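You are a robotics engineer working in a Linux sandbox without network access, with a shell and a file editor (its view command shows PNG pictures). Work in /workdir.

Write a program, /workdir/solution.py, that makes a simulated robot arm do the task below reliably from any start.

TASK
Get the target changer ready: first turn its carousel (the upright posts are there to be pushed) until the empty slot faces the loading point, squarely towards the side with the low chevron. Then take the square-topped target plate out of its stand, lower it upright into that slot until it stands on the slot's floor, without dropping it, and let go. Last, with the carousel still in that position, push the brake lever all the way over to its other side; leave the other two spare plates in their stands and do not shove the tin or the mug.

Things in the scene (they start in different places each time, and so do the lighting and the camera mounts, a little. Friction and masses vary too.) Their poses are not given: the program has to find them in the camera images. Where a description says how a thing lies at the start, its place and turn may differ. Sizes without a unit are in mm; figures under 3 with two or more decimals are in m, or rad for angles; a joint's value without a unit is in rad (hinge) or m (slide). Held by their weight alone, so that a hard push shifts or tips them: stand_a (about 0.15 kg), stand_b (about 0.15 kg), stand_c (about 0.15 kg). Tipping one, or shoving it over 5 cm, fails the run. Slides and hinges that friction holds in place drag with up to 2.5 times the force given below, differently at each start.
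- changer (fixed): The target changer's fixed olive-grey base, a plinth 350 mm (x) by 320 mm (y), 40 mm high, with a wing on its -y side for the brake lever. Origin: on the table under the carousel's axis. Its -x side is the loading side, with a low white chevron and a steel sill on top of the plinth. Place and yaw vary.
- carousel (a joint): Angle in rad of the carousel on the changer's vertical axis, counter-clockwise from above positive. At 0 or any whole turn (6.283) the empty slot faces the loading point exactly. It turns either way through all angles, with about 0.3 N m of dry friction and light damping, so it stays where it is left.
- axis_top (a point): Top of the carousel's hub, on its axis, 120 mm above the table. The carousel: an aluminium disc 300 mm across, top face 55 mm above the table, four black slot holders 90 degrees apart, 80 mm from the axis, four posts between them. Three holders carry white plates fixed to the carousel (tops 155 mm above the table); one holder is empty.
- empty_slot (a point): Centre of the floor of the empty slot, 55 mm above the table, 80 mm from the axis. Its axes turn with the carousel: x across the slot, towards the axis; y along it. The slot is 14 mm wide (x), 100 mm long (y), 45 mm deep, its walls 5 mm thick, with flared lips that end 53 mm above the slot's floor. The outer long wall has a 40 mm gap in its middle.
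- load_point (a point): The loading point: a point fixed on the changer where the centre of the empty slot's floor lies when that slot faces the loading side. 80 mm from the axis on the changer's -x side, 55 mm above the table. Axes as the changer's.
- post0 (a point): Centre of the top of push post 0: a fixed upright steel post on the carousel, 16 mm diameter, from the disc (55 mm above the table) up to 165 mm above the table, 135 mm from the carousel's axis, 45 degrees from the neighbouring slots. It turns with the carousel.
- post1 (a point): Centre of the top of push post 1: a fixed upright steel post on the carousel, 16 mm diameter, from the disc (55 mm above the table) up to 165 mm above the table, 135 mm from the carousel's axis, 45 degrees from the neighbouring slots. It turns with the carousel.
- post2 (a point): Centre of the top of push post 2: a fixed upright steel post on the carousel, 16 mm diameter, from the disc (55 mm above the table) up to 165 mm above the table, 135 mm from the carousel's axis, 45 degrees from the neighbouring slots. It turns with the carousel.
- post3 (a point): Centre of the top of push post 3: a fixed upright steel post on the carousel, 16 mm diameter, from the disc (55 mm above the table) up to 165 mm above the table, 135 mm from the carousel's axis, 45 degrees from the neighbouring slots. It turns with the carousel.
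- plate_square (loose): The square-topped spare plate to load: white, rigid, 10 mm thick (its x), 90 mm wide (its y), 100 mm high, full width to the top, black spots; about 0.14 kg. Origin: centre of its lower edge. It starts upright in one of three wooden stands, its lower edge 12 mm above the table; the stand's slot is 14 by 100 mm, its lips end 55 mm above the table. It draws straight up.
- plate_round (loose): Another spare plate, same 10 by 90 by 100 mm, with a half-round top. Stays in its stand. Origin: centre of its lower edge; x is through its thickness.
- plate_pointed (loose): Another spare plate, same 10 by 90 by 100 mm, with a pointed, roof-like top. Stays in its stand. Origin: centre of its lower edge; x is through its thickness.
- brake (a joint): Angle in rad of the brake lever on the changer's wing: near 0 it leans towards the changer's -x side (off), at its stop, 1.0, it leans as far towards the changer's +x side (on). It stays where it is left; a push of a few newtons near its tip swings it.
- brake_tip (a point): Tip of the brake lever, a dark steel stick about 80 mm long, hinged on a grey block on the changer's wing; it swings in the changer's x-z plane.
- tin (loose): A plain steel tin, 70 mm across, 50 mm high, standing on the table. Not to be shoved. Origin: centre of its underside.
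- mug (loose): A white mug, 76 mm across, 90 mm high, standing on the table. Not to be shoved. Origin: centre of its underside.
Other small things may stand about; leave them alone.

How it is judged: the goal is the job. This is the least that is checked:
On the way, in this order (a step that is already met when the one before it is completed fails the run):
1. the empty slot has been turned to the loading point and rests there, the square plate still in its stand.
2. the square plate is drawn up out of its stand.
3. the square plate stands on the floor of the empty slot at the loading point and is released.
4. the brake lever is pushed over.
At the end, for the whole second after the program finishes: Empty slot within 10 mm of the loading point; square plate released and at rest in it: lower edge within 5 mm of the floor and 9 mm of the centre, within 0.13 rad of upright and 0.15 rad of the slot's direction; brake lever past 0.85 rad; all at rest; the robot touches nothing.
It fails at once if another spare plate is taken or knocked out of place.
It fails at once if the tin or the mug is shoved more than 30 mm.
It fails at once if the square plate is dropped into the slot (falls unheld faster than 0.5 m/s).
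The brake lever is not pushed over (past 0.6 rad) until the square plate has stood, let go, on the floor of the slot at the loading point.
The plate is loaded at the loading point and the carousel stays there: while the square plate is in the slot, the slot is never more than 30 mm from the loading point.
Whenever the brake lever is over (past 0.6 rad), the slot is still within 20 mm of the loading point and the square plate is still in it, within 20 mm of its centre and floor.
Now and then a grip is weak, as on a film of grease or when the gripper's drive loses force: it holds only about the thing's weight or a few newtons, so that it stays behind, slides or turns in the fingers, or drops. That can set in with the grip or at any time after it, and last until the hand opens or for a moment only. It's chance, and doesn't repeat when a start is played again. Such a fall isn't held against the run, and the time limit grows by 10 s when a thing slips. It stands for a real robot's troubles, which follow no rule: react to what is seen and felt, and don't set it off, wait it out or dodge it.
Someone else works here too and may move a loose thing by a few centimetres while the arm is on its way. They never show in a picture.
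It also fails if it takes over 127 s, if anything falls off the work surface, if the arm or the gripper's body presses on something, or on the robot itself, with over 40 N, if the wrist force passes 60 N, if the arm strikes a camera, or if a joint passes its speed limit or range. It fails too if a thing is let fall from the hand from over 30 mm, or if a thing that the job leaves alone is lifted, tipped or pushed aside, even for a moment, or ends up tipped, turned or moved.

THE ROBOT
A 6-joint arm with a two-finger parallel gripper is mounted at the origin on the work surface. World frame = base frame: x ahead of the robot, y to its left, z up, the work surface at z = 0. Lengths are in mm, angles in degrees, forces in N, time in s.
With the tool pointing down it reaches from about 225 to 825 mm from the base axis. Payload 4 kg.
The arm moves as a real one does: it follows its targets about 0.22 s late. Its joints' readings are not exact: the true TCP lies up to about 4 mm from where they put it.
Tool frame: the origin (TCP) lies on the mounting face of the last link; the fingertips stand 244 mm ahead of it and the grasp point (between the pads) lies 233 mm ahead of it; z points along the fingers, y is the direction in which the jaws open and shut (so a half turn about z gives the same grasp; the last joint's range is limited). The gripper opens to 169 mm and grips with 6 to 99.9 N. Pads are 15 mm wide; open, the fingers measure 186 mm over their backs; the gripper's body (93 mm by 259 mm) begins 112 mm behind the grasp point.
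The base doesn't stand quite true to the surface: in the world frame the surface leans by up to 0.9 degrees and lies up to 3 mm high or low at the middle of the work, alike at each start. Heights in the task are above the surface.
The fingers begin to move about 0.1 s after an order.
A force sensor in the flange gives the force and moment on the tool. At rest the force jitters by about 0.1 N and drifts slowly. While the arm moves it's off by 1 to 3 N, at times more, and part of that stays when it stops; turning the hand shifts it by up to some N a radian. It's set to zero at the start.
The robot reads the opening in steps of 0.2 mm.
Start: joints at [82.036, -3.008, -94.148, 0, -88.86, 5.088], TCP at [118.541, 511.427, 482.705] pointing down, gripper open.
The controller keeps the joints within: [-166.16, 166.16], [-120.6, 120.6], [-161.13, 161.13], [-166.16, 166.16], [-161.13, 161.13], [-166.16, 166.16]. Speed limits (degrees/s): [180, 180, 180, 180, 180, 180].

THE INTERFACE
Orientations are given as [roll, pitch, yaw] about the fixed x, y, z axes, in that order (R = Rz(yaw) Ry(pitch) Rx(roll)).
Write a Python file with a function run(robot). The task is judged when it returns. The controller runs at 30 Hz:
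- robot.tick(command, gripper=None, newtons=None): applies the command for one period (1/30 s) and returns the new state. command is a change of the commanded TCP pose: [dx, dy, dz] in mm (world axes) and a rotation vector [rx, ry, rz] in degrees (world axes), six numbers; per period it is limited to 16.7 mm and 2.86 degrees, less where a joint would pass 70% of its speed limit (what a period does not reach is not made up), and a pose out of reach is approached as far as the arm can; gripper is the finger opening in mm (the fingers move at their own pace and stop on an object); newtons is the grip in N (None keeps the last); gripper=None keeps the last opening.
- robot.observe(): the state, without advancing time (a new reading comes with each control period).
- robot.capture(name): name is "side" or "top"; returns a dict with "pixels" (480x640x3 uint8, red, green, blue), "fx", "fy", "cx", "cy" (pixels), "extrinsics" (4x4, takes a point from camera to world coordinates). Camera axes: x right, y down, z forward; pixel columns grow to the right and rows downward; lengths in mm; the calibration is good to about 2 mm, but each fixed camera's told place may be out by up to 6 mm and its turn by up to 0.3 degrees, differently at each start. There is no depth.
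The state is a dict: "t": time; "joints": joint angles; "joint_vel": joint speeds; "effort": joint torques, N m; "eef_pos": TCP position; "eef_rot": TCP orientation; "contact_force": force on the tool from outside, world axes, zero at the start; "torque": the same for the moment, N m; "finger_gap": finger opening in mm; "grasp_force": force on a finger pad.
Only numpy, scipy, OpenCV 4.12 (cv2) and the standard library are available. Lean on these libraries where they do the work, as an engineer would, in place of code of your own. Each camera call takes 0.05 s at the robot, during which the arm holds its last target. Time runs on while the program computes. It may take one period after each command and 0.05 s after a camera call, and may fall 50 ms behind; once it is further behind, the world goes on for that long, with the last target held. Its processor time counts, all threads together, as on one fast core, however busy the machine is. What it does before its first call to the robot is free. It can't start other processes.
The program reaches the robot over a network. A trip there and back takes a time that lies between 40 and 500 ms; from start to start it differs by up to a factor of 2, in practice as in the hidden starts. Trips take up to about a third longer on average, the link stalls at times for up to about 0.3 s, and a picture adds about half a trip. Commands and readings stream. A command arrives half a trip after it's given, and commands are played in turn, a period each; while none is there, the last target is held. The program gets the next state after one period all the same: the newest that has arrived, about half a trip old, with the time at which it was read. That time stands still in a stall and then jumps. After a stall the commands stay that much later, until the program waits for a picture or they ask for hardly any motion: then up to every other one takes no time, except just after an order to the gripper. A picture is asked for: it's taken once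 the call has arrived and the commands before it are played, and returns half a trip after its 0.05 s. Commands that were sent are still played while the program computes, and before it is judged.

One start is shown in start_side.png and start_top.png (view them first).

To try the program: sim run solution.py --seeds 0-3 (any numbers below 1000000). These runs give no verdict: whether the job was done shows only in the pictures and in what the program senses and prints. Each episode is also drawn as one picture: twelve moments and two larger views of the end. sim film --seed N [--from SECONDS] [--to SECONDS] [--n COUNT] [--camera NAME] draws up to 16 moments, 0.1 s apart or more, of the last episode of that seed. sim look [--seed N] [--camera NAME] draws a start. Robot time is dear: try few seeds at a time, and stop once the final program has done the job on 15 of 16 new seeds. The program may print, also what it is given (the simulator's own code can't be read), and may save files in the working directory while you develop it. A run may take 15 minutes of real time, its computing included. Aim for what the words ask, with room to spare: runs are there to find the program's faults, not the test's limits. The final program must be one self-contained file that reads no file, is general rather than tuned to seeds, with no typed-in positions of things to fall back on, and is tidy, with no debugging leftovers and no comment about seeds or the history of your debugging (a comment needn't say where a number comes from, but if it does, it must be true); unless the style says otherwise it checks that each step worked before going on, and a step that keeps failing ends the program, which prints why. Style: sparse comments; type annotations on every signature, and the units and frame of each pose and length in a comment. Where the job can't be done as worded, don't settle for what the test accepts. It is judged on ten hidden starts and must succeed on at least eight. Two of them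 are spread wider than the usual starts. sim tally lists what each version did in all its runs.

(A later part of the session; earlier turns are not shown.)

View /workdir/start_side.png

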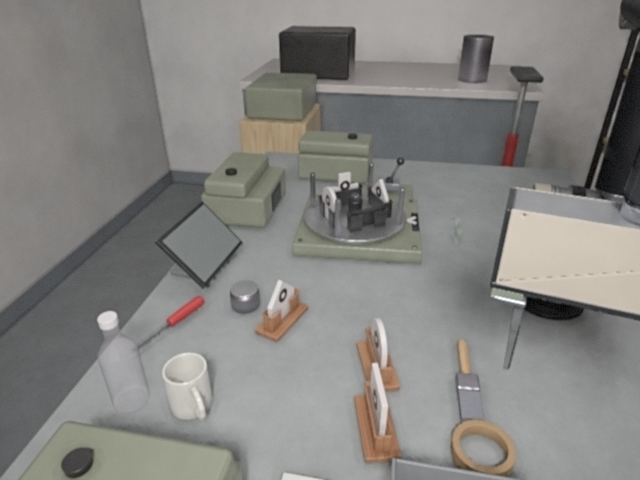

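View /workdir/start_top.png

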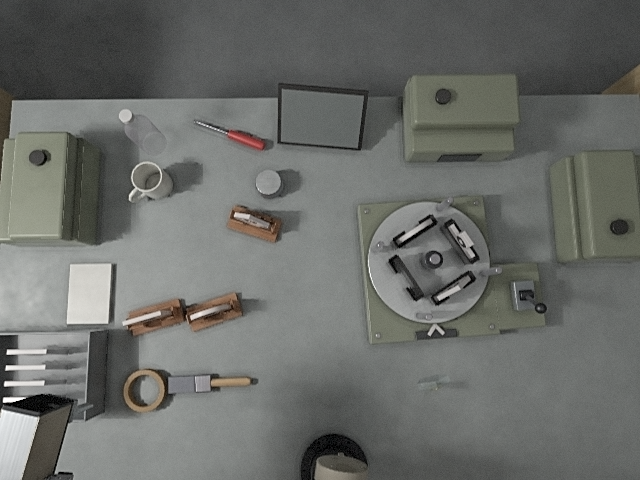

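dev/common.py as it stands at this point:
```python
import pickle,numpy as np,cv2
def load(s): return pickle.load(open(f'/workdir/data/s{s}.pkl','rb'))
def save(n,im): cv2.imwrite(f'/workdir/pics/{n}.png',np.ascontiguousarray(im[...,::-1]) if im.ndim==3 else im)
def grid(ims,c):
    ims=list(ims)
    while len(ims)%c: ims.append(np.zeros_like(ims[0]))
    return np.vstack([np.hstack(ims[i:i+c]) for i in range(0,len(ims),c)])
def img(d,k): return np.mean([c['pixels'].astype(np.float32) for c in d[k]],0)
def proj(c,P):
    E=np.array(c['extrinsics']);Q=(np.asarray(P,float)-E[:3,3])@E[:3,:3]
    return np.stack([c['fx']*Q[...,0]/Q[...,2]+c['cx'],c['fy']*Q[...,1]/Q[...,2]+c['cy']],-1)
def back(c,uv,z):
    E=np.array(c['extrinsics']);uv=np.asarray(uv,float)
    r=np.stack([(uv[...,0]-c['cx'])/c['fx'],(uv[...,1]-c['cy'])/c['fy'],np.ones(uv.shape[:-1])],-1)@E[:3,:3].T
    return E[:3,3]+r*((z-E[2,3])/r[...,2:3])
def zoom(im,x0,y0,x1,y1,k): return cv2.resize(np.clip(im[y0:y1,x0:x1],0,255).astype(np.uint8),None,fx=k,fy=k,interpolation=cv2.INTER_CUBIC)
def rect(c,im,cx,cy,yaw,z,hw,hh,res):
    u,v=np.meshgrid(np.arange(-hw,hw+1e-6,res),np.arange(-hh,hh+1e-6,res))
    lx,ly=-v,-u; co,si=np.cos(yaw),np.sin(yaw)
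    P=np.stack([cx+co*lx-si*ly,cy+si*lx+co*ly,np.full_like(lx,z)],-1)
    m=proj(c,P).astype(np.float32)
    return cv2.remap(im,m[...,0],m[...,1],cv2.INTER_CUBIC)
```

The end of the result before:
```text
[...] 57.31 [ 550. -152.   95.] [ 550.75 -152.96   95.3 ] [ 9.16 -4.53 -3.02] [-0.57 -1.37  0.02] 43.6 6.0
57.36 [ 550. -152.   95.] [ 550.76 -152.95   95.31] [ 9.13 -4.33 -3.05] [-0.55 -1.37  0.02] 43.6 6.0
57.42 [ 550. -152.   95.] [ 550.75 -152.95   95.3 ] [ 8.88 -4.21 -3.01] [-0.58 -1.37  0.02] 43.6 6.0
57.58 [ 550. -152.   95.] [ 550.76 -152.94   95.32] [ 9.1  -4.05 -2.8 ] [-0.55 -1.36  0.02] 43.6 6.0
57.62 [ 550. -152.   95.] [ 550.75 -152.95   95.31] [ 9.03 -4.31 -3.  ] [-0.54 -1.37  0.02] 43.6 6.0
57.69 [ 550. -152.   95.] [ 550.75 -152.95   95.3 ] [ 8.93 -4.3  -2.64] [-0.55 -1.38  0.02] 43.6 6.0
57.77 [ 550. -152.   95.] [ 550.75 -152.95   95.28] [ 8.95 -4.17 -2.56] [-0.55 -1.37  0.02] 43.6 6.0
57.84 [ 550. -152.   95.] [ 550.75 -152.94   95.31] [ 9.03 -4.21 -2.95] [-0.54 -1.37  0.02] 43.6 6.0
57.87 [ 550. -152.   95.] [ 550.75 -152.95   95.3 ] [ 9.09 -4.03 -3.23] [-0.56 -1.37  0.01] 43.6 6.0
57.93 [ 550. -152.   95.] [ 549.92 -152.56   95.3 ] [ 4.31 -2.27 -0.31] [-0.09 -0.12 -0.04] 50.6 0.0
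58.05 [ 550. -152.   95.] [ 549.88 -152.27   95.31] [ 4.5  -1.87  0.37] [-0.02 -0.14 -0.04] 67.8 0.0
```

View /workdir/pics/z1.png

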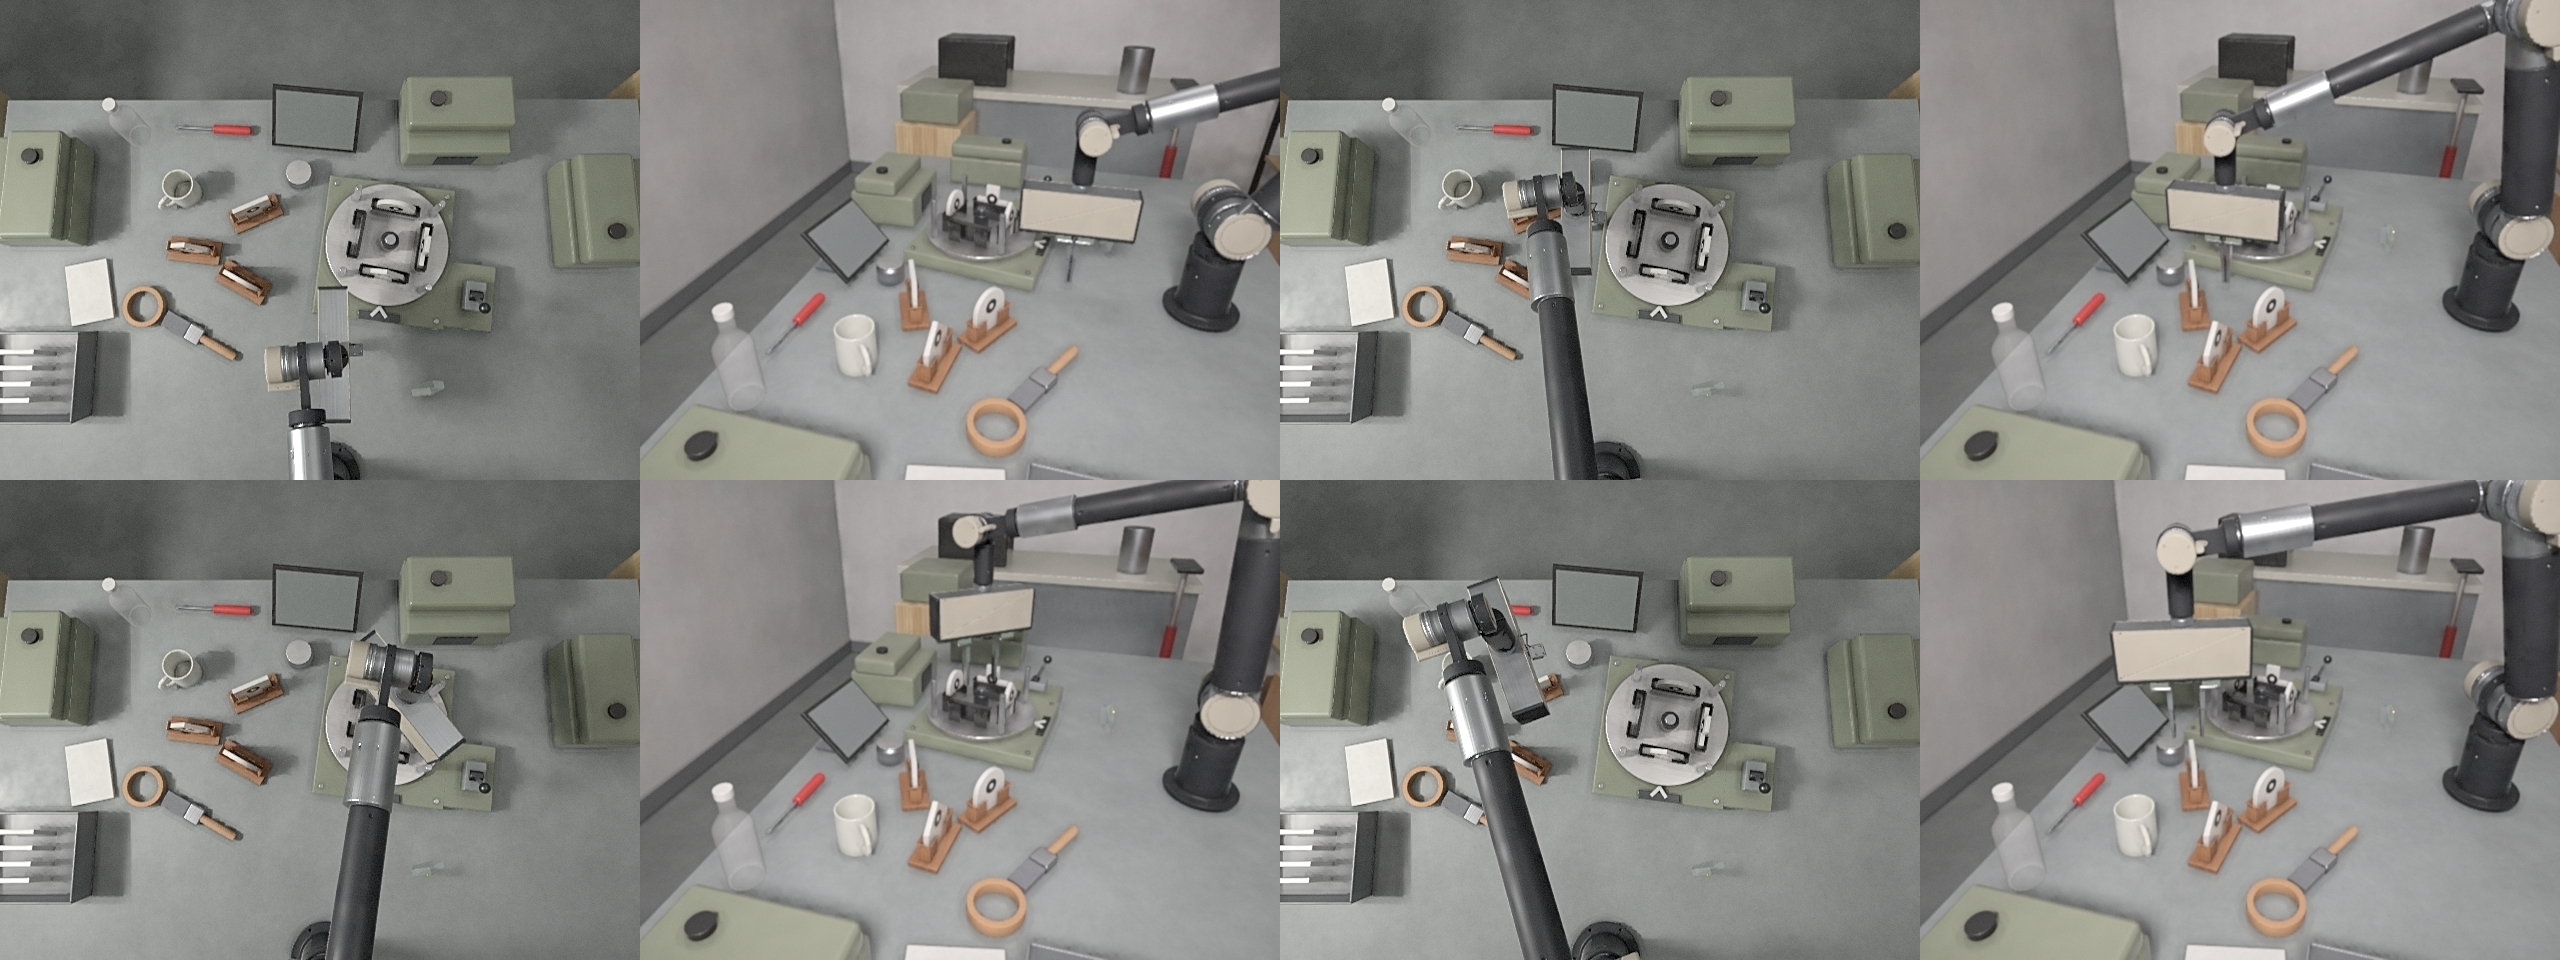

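```bash
cd /workdir/dev; python3 -c "
from common import *
from scipy.spatial.transform import Rotation as Ro
o=pickle.load(open('../data/ex1.pkl','rb'));L=o['log']
np.set_printoptions(precision=2,suppress=True,linewidth=200)
def tip(s,l=244): return s['eef_pos']+Ro.from_euler('xyz',s['eef_rot'],degrees=True).apply([0,0,l])
for a,b in o['t'][5:]:
  for i in (a+12,a+25,a+35,a+45,a+55): print(tip(L[i],236),L[i]['eef_rot'],L[i]['finger_gap'])
P=[]
for a,b in o['t'][:5]:
  i=next(i for i in range(a+20,b) if L[i]['contact_force'][2]>2);P.append(tip(L[i]))
P=np.array(P);P[4,2]-=120;A=np.c_[np.ones(5),P[:,:2]];k=np.linalg.lstsq(A,P[:,2],rcond=None)[0];print(k*[1,1000,1000],A@k-P[:,2])
ims=[]
for n,t,c,s in o['caps']:
  u=proj(c,tip(s));x,y=u.round().astype(int);z=zoom(c['pixels'],x-50,y-80,x+50,y+50,5)
  R=Ro.from_euler('xyz',s['eef_rot'],degrees=True)
  for sg in(-1,1):
   for l in (244,200,150):
    q=(proj(c,s['eef_pos']+R.apply([0,sg*s['finger_gap']/2,l]))-[x-50,y-80]+.5)*5
    cv2.circle(z,tuple(q.astype(int).tolist()),2,(255,0,0),-1)
  ims.append(z)
save('z1',grid(ims,4))
print([ (s['t'],) for s in L[:1]]); 
"
```

View /workdir/pics/z1.png

```text
[ 551.42 -152.09  103.39] [179.78   0.08 127.  ] 69.978
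[ 546.64 -155.82  102.83] [-179.62   -0.12  126.55] 43.6
[ 546.62 -155.82  102.84] [-179.61   -0.11  126.57] 43.6
[ 546.64 -155.82  102.85] [-179.61   -0.11  126.57] 43.6
[ 546.62 -155.82  102.82] [-179.61   -0.11  126.57] 43.6
[ 550.55 -153.12  102.89] [179.81   0.09  36.98] 69.978
[ 551.28 -154.2   103.29] [179.67   0.08  37.3 ] 43.6
[ 551.26 -154.19  103.3 ] [179.68   0.08  37.3 ] 43.6
[ 551.24 -154.2   103.32] [179.69   0.09  37.3 ] 43.6
[ 551.23 -154.21  103.32] [179.68   0.09  37.3 ] 43.6
[-5.96  6.32 12.84] [ 0.16 -0.38  0.14  0.1  -0.02]
[(0.0,)]
```

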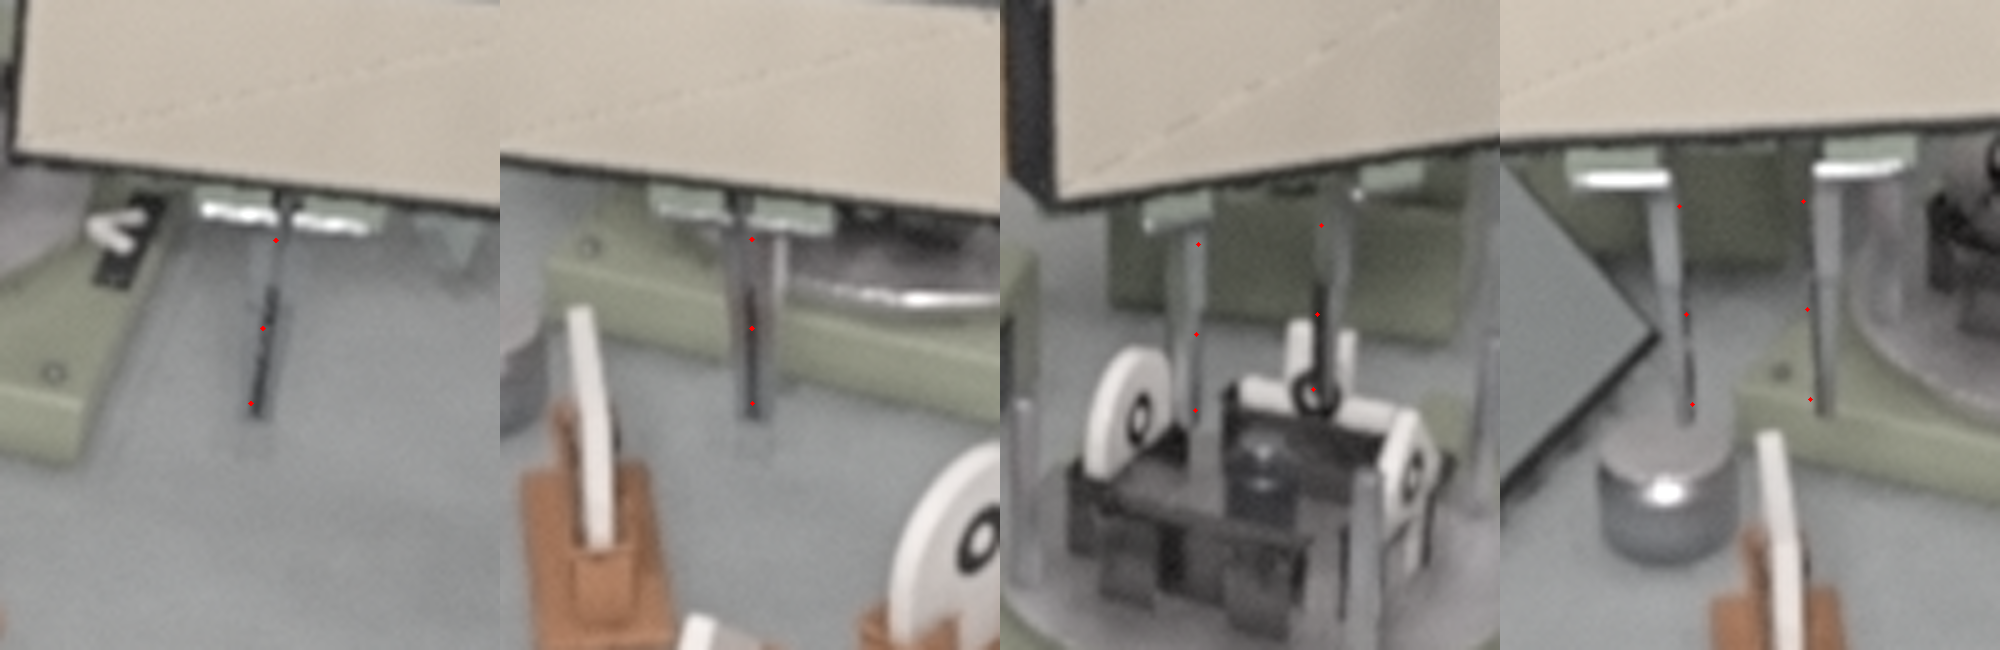

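```bash
cd /workdir/dev; cat > vis.py <<'E'
from __future__ import annotations

import itertools
from dataclasses import dataclass
from typing import Any, Callable

import cv2
import numpy as np
from scipy.spatial.transform import Rotation

Array = np.ndarray

# Unless a comment says otherwise, lengths are in mm and angles in rad, in the table frame: the
# world frame tipped onto the work surface. A "pose" is (x, y, yaw) in that frame.

# The surface in the world frame, z = height + slope . (x, y), measured by touching it.
TABLE_HEIGHT, TABLE_SLOPE = -6.0, (0.0063, 0.0128)
TABLE_TURN = Rotation.from_rotvec([TABLE_SLOPE[1], -TABLE_SLOPE[0], 0.0])
TABLE_ORIGIN = np.array([0.0, 0.0, TABLE_HEIGHT])

# Changer frame, mm. Rectangles are (x min, x max, y min, y max).
PLINTH, WING, PLINTH_TOP = (-190.0, 160.0, -160.0, 160.0), (-180.0, -22.0, -274.0, -160.0), 40.0
DISC_RADIUS, DISC_TOP = 150.0, 55.0
HUB_WIDTH, HUB_TOP, CAP_RADIUS = 43.6, 120.0, 13.0
SLOT_RADIUS, LIP_TOP = 80.0, 108.0
POST_CIRCLE, POST_RADIUS, POST_TOP = 135.0, 8.0, 165.0

# Stand and plate frames, mm.
STAND_BASE, STAND_FLOOR, STAND_LIP = (-29.0, 29.0, -65.0, 65.0), 12.0, 55.0
PLATE_THICKNESS, PLATE_WIDTH, PLATE_HEIGHT = 10.0, 90.0, 100.0
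_ARC = np.linspace(0.0, np.pi, 13)
PLATE_OUTLINES = {  # (y, z) of the part that shows above a stand
    "square": [(45, 46), (45, 100), (-45, 100), (-45, 46)],
    "round": [(45, 46), *zip(45 * np.cos(_ARC), 55 + 45 * np.sin(_ARC)), (-45, 46)],
    "pointed": [(45, 46), (45, 55), (0, 100), (-45, 55), (-45, 46)],
}


class StepFailed(Exception):
    """A step of the job cannot be completed."""


def wrap(angle: float, period: float = 2 * np.pi) -> float:
    return (angle + period / 2) % period - period / 2


def heading(angle: float) -> Array:
    return np.array([np.cos(angle), np.sin(angle)])


def place(points: Array, poses: Array) -> Array:
    """Object-frame points (m, 3) at poses (..., 3), as table-frame points (..., m, 3)."""
    x, y, yaw = (np.asarray(poses, float)[..., i, None] for i in range(3))
    px, py, pz = np.asarray(points, float).T
    c, s = np.cos(yaw), np.sin(yaw)
    return np.stack(np.broadcast_arrays(x + c * px - s * py, y + s * px + c * py, pz), -1)


def corners(rect: tuple[float, ...], z: float) -> Array:
    x0, x1, y0, y1 = rect
    return np.array([(x0, y0, z), (x1, y0, z), (x1, y1, z), (x0, y1, z)], float)


def circle(radius: float, z: float, count: int) -> Array:
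    a = np.linspace(0, 2 * np.pi, count, endpoint=False)
    return np.c_[radius * np.cos(a), radius * np.sin(a), np.full(count, z)]


def lattice(*axes: Any) -> Array:
    return np.array(list(itertools.product(*axes)), float)


class View:
    """One picture, its camera model in the table frame, and its colour cues."""

    def __init__(self, shot: dict, shift: Array) -> None:
        """shift: (x, y) correction of the camera's told place."""
        pose = np.asarray(shot["extrinsics"], float)
        self.axes = TABLE_TURN.inv().as_matrix() @ pose[:3, :3]
        self.eye = TABLE_TURN.inv().apply(pose[:3, 3] - TABLE_ORIGIN) + np.r_[shift, 0.0]
        self.focal = np.array([shot["fx"], shot["fy"]])
        self.centre = np.array([shot["cx"], shot["cy"]])
        rgb = np.asarray(shot["pixels"], np.float32)
        table = np.median(rgb[160:420:4, 160:480:4].reshape(-1, 3), axis=0)
        rgb = cv2.GaussianBlur(rgb / table, (0, 0), 0.6) + 0.1
        red, green, blue = cv2.split(np.log(rgb))
        self.light = (green + blue) / 2
        self.wood = np.clip((red - green - 0.12) / 0.2, 0, 1) * np.clip((green - blue) / 0.1, 0, 1)
        self.olive = np.clip((green - blue - 0.05) / 0.13, 0, 1) * (red - green < 0.04)

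    def project(self, points: Array) -> Array:
        q = (points - self.eye) @ self.axes
        return q[..., :2] / q[..., 2:] * self.focal + self.centre

    def sample(self, cue: Array, points: Array, nudge: Array | float = 0.0) -> Array:
        """The cue at table-frame points, each nudged in the picture by so many pixels."""
        uv = np.atleast_3d(self.project(points) + nudge) if points.ndim == 3 else (self.project(points) + nudge)[None]
        values = cv2.remap(cue, uv.astype(np.float32), None, cv2.INTER_LINEAR, borderMode=cv2.BORDER_REPLICATE)
        return values.reshape(points.shape[:-1])


@dataclass
class Edges:
    """Object-frame points on an outline, with its outward normals in one picture (pixels)."""

    view: View
    points: Array
    normals: Array

    @classmethod
    def around(cls, view: View, solid: Array, pose: Array, above: float = -1.0) -> Edges:
        """The silhouette of the convex hull of `solid`, where it is higher than `above`."""
        uv = view.project(place(solid, pose))
        hull = cv2.convexHull(uv.astype(np.float32), returnPoints=False).ravel()
        points, normals = [], []
        for a, b in zip(hull, np.roll(hull, -1)):
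            du, dv = uv[b] - uv[a]
            length = np.hypot(du, dv)
            count = max(1, round(length / 1.5))
            points.append(solid[a] + np.outer((np.arange(count) + 0.5) / count, solid[b] - solid[a]))
            normals.append(np.tile([dv / length, -du / length], (count, 1)))
        points, normals = np.vstack(points), np.vstack(normals)
        keep = points[:, 2] > above
        return cls(view, points[keep], normals[keep])

    def contrast(self, cue: Array, poses: Array, reach: float = 1.0) -> Array:
        """Cue inside minus cue outside, `reach` pixels from the outline, for each pose and point."""
        points = place(self.points, poses)
        return self.view.sample(cue, points, -reach * self.normals) - self.view.sample(cue, points, reach * self.normals)


def climb(score: Callable[[Array], Array], start: Array, span: tuple[float, ...], rounds: int = 4) -> tuple[Array, float]:
    """Coarse-to-fine grid search for the best pose within about `span` of `start`."""
    steps = lattice(*[np.linspace(-s, s, 7) if s else [0.0] for s in span])
    best, value = np.asarray(start, float), 0.0
    for k in range(rounds):
        poses = best + steps * 0.4**k
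        scores = score(poses)
        best, value = poses[np.argmax(scores)], float(scores.max())
    return best, value


def match_plan(view: View, cue: Array, z: float, cell: float, pattern: Callable[[Array, Array], Array],
               radius: float, yaws: Array) -> tuple[Array, Array]:
    """Slide a pattern over the cue seen on the plane at height z, anywhere in front of the robot.

    Returns the best pose (rows, columns, 3) and its correlation for each cell of the plane."""
    x, y = np.meshgrid(np.arange(0.0, 1000.0, cell), np.arange(-750.0, 750.0, cell), indexing="ij")
    plan = view.sample(cue, np.stack([x, y, np.full_like(x, z)], -1))
    n = int(radius / cell)
    u, v = np.mgrid[-n:n + 1, -n:n + 1] * cell
    scores = []
    for yaw in yaws:
        c, s = heading(yaw)
        kernel = pattern(c * u + s * v, c * v - s * u).astype(np.float32)
        scores.append(cv2.filter2D(plan, -1, kernel / kernel[kernel > 0].sum(), borderType=cv2.BORDER_CONSTANT))
    return np.stack([x, y, yaws[np.argmax(scores, 0)]], -1), np.max(scores, 0)


def within(x: Array, y: Array, rect: tuple[float, ...], margin: float = 0.0) -> Array:
    return (x > rect[0] - margin) & (x < rect[1] + margin) & (y > rect[2] - margin) & (y < rect[3] + margin)


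def find_changer(top: View) -> Array:
    """The changer's pose."""
    def pattern(x: Array, y: Array) -> Array:
        base = (within(x, y, PLINTH) | within(x, y, WING)) & (np.hypot(x, y) > DISC_RADIUS)
        near = within(x, y, PLINTH, 30) | within(x, y, WING, 30)
        return np.where(base, 1.0, -0.6 * near)

    poses, scores = match_plan(top, top.olive, PLINTH_TOP, 8.0, pattern, 360.0, np.radians(np.arange(-180, 180, 5)))
    if scores.max() < 0.35:
        raise StepFailed("the changer is not in the top picture")
    pose = poses.reshape(-1, 3)[np.argmax(scores)]
    base = Edges.around(top, np.vstack([corners(PLINTH, 0), corners(PLINTH, PLINTH_TOP)]), pose)
    disc = Edges.around(top, circle(DISC_RADIUS, DISC_TOP, 60), pose)
    return climb(lambda p: base.contrast(top.olive, p, 1.5).sum(-1) - disc.contrast(top.olive, p, 1.5).sum(-1),
                 pose, (9, 9, 0.07), 5)[0]


def find_hub(top: View, guess: Array) -> Array:
    """(x, y) of the carousel's axis, from the bright cap on the dark hub."""
    cap = Edges.around(top, circle(CAP_RADIUS, HUB_TOP, 24), guess)
    return climb(lambda p: np.tanh(cap.contrast(top.light, p) / 0.6).mean(-1), guess, (6, 6, 0))[0][:2]


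def find_slot(top: View, axis: Array) -> tuple[float, float]:
    """Direction from the axis to the empty slot, and how clearly that slot is darker than the rest."""
    def quarters(points: Array, angles: Array) -> Array:
        poses = lattice(axis[:1], axis[1:2], (angles[:, None] + np.arange(4) * np.pi / 2).ravel())
        return top.sample(top.light, place(points + [SLOT_RADIUS, 0, 0], poses)).mean(-1).reshape(-1, 4)

    span = np.r_[-52:-23:4, 24:53:4]
    lips = np.vstack([lattice([-11, 11], span, [LIP_TOP - 3]), lattice([-8, -4, 0, 4, 8], [-54, 54], [LIP_TOP - 3])])
    beside = np.vstack([lattice([-20, 20], span, [LIP_TOP - 3]), lattice([-8, -4, 0, 4, 8], [-63, 63], [LIP_TOP - 3])])
    angles = np.radians(np.arange(0, 90, 0.2))
    angle = angles[np.argmax((quarters(beside, angles) - quarters(lips, angles)).sum(-1))]
    plates = quarters(lattice([-2, 2], np.r_[-38:-21:4, 22:39:4], [112, 120]), np.array([angle]))[0]
    empty, second = np.argsort(plates)[:2]
    return wrap(angle + empty * np.pi / 2), float(plates[second] - plates[empty])


def plate_solid(shape: str) -> Array:
    """Corners of a spare plate as it stands in its stand, in the stand's frame."""
    half = PLATE_THICKNESS / 2
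    return np.array([(x, y, z + STAND_FLOOR) for x in (-half, half) for y, z in PLATE_OUTLINES[shape]])


def fit_stand(view: View, guess: Array, span: tuple[float, ...]) -> tuple[Array, float]:
    edges = Edges.around(view, np.vstack([corners(STAND_BASE, 0), corners(STAND_BASE, STAND_FLOOR)]), guess)
    rough = climb(lambda p: edges.contrast(view.wood, p, 3.0).mean(-1), guess, span, 2)[0]
    return climb(lambda p: edges.contrast(view.wood, p, 1.5).mean(-1), rough, (3, 3, span[2] / 3), 3)


def fit_plate(view: View, shape: str, guess: Array, span: tuple[float, ...]) -> tuple[Array, float]:
    edges = Edges.around(view, plate_solid(shape), guess, STAND_LIP + 8)
    return climb(lambda p: np.tanh(edges.contrast(view.light, p) / 0.25).mean(-1), guess, span, 3)


def find_stands(top: View) -> list[Array]:
    """Poses of the three stands."""
    def pattern(x: Array, y: Array) -> Array:
        return np.where(within(x, y, STAND_BASE), np.where(within(x, y, (-12, 12, -45, 45)), 0.2, 1.0),
                        -0.6 * within(x, y, STAND_BASE, 14))

    poses, scores = match_plan(top, top.wood, STAND_FLOOR + 8, 4.0, pattern, 92.0, np.radians(np.arange(-90, 90, 7.5)))
    stands = []
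    for _ in range(3):
        pose = poses.reshape(-1, 3)[np.argmax(scores)]
        print('   coarse',scores.max().round(2),end='')
        stands.append(fit_stand(top, pose, (9, 9, 0.15))[0])
        offset, (c, s) = poses[..., :2] - stands[-1][:2], heading(stands[-1][2])
        scores[within(offset @ [c, s], offset @ [-s, c], (-52, 52, -110, 110))] = -1
    print(' next',scores.max().round(2))
    return stands
E
cat > t1.py <<'E'
from common import *
from vis import *
import time,sys
np.set_printoptions(precision=2,suppress=True,linewidth=200)
def draw(z,view,P,x0,y0,k,col):
    for q in (view.project(P)-[x0,y0]+.5)*k: cv2.circle(z,(int(q[0]),int(q[1])),1,col,-1)
A=[];B=[];C=[]
for s in range(24):
    d=load(s);t0=time.process_time();top=View(d['top'][0],np.zeros(2));side=View(d['side'][0],np.zeros(2))
    ch=find_changer(top);hub=find_hub(top,ch);a,m=find_slot(top,hub);t1=time.process_time()
    top2=View(d['top'][1],np.zeros(2));a2,_=find_slot(top2,hub)
    print(s,ch[:2],np.degrees(ch[2]).round(1),hub-ch[:2],np.degrees([a,a2-a]),round(m,2),round(t1-t0,2),end='')
    A.append(rect(dict(d['top'][0]),img(d,'top'),0,0,0,0,1,1,1))
    u,v=np.mgrid[-130:130:.5,-130:130:.5];P=place(np.c_[u.ravel(),v.ravel(),np.full(u.size,108)],[*hub,a]).reshape(*u.shape,3)
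    B.append(top.sample(img(d,'top')[...,1].copy(),P))
    st=find_stands(top)
    for p in st:
        ps,q=fit_stand(side,p,(15,15,0.03))
        r=[[fit_plate(v,sh,pp,(2,2,.02))[1] for sh in PLATE_OUTLINES] for v,pp in((top,p),(side,ps))]
        print('    ',p,ps-p,round(q,2),*np.array(r),np.sum(r,0))
    u,v=np.mgrid[-40:40:.25,-80:80:.25]
    for p in st: C.append(top.sample(top.wood,place(np.c_[u.ravel(),v.ravel(),np.full(u.size,10)],p).reshape(*u.shape,3)))
save('z1',np.mean(B,0).astype(np.uint8));save('z2',(255*np.mean(C,0)).astype(np.uint8))
E
python3 t1.py
```

View /workdir/pics/z1.png

View /workdir/pics/z2.png

```text
Traceback (most recent call last):
  File "/workdir/dev/t1.py", line 10, in <module>
    ch=find_changer(top);hub=find_hub(top,ch);a,m=find_slot(top,hub);t1=time.process_time()
  File "/workdir/dev/vis.py", line 173, in find_changer
    raise StepFailed("the changer is not in the top picture")
vis.StepFailed: the changer is not in the top picture
```

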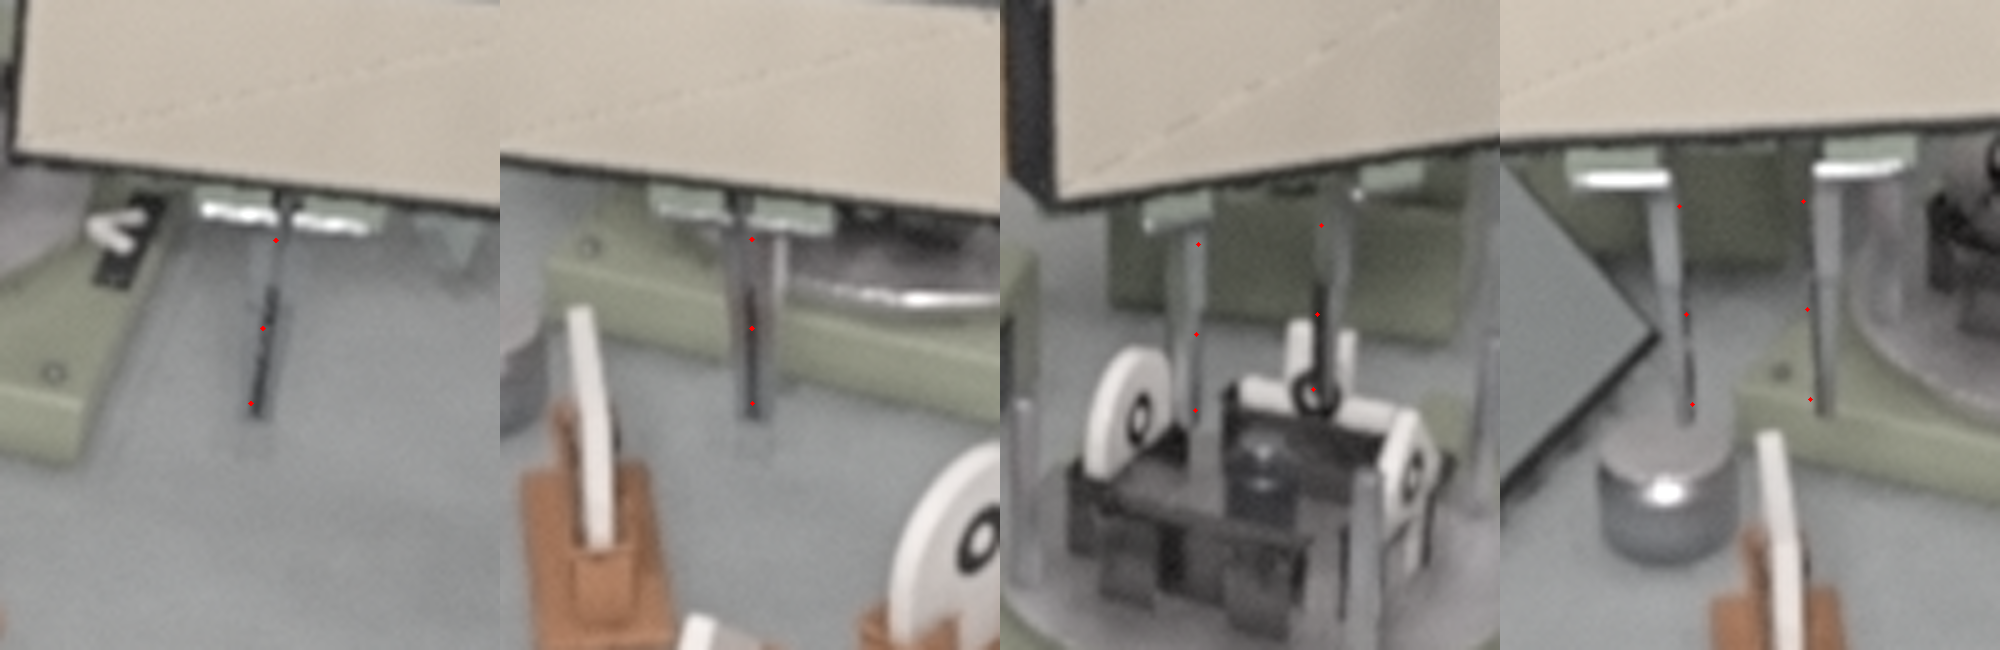

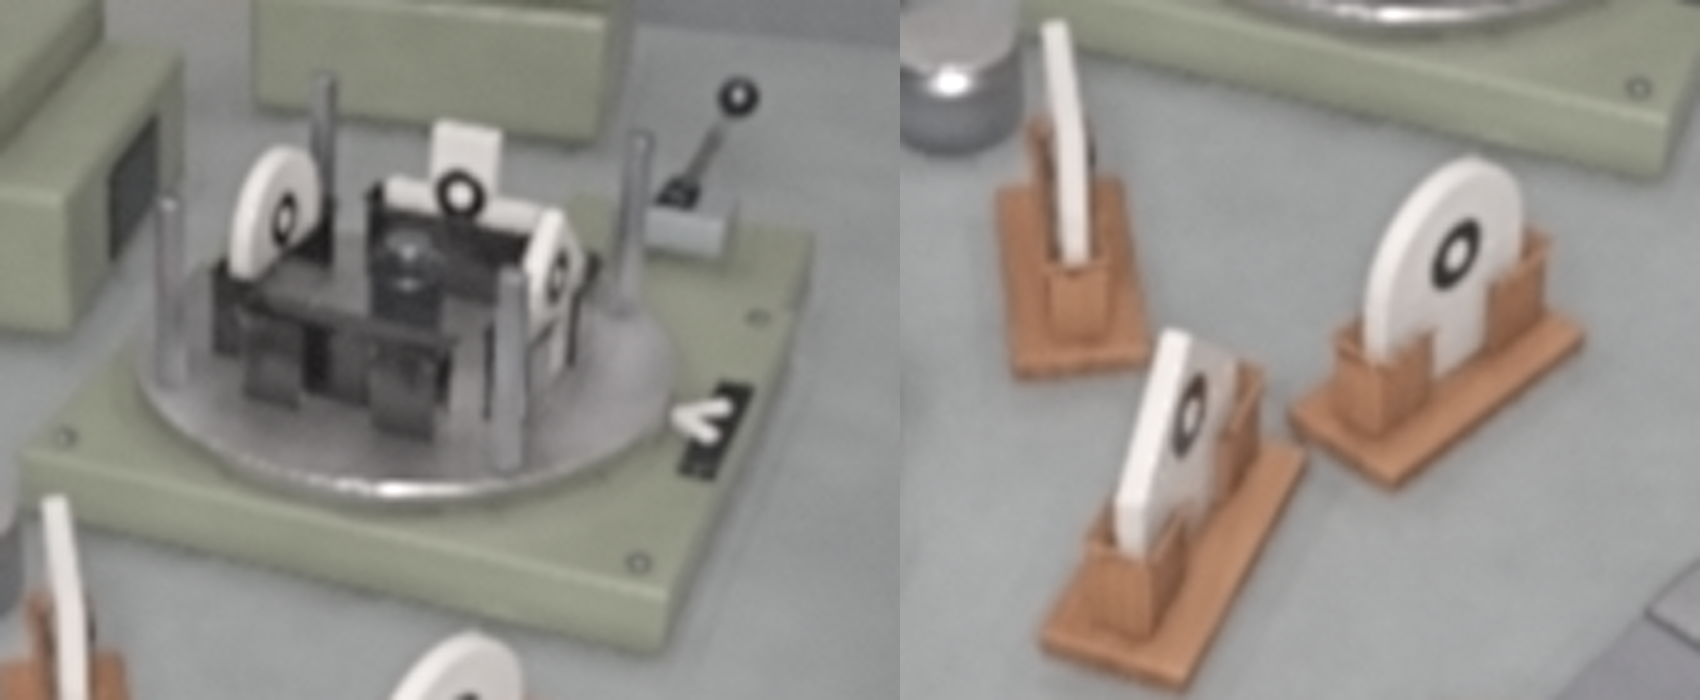

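```bash
cd /workdir/dev; python3 -c "
from common import *
from vis import *
ims=[]
for s in (0,1,6,16):
  d=load(s);t=View(d['top'][0],np.zeros(2));v=View(d['side'][0],np.zeros(2))
  ims+=[t.olive,t.wood,v.wood]
save('z1',(255*grid(ims,3)).astype(np.uint8))
d=load(0);im=img(d,'top');print(np.median(im[160:420,160:480].reshape(-1,3),0),im[300:305,330:340].mean((0,1)),im[256:259,175:200].mean((0,1)))
"
```

View /workdir/pics/z1.png

```text
[135.33333 137.33333 133.66667] [134.72668 138.04666 120.69333] [166.10664 127.46665 100.82222]
```

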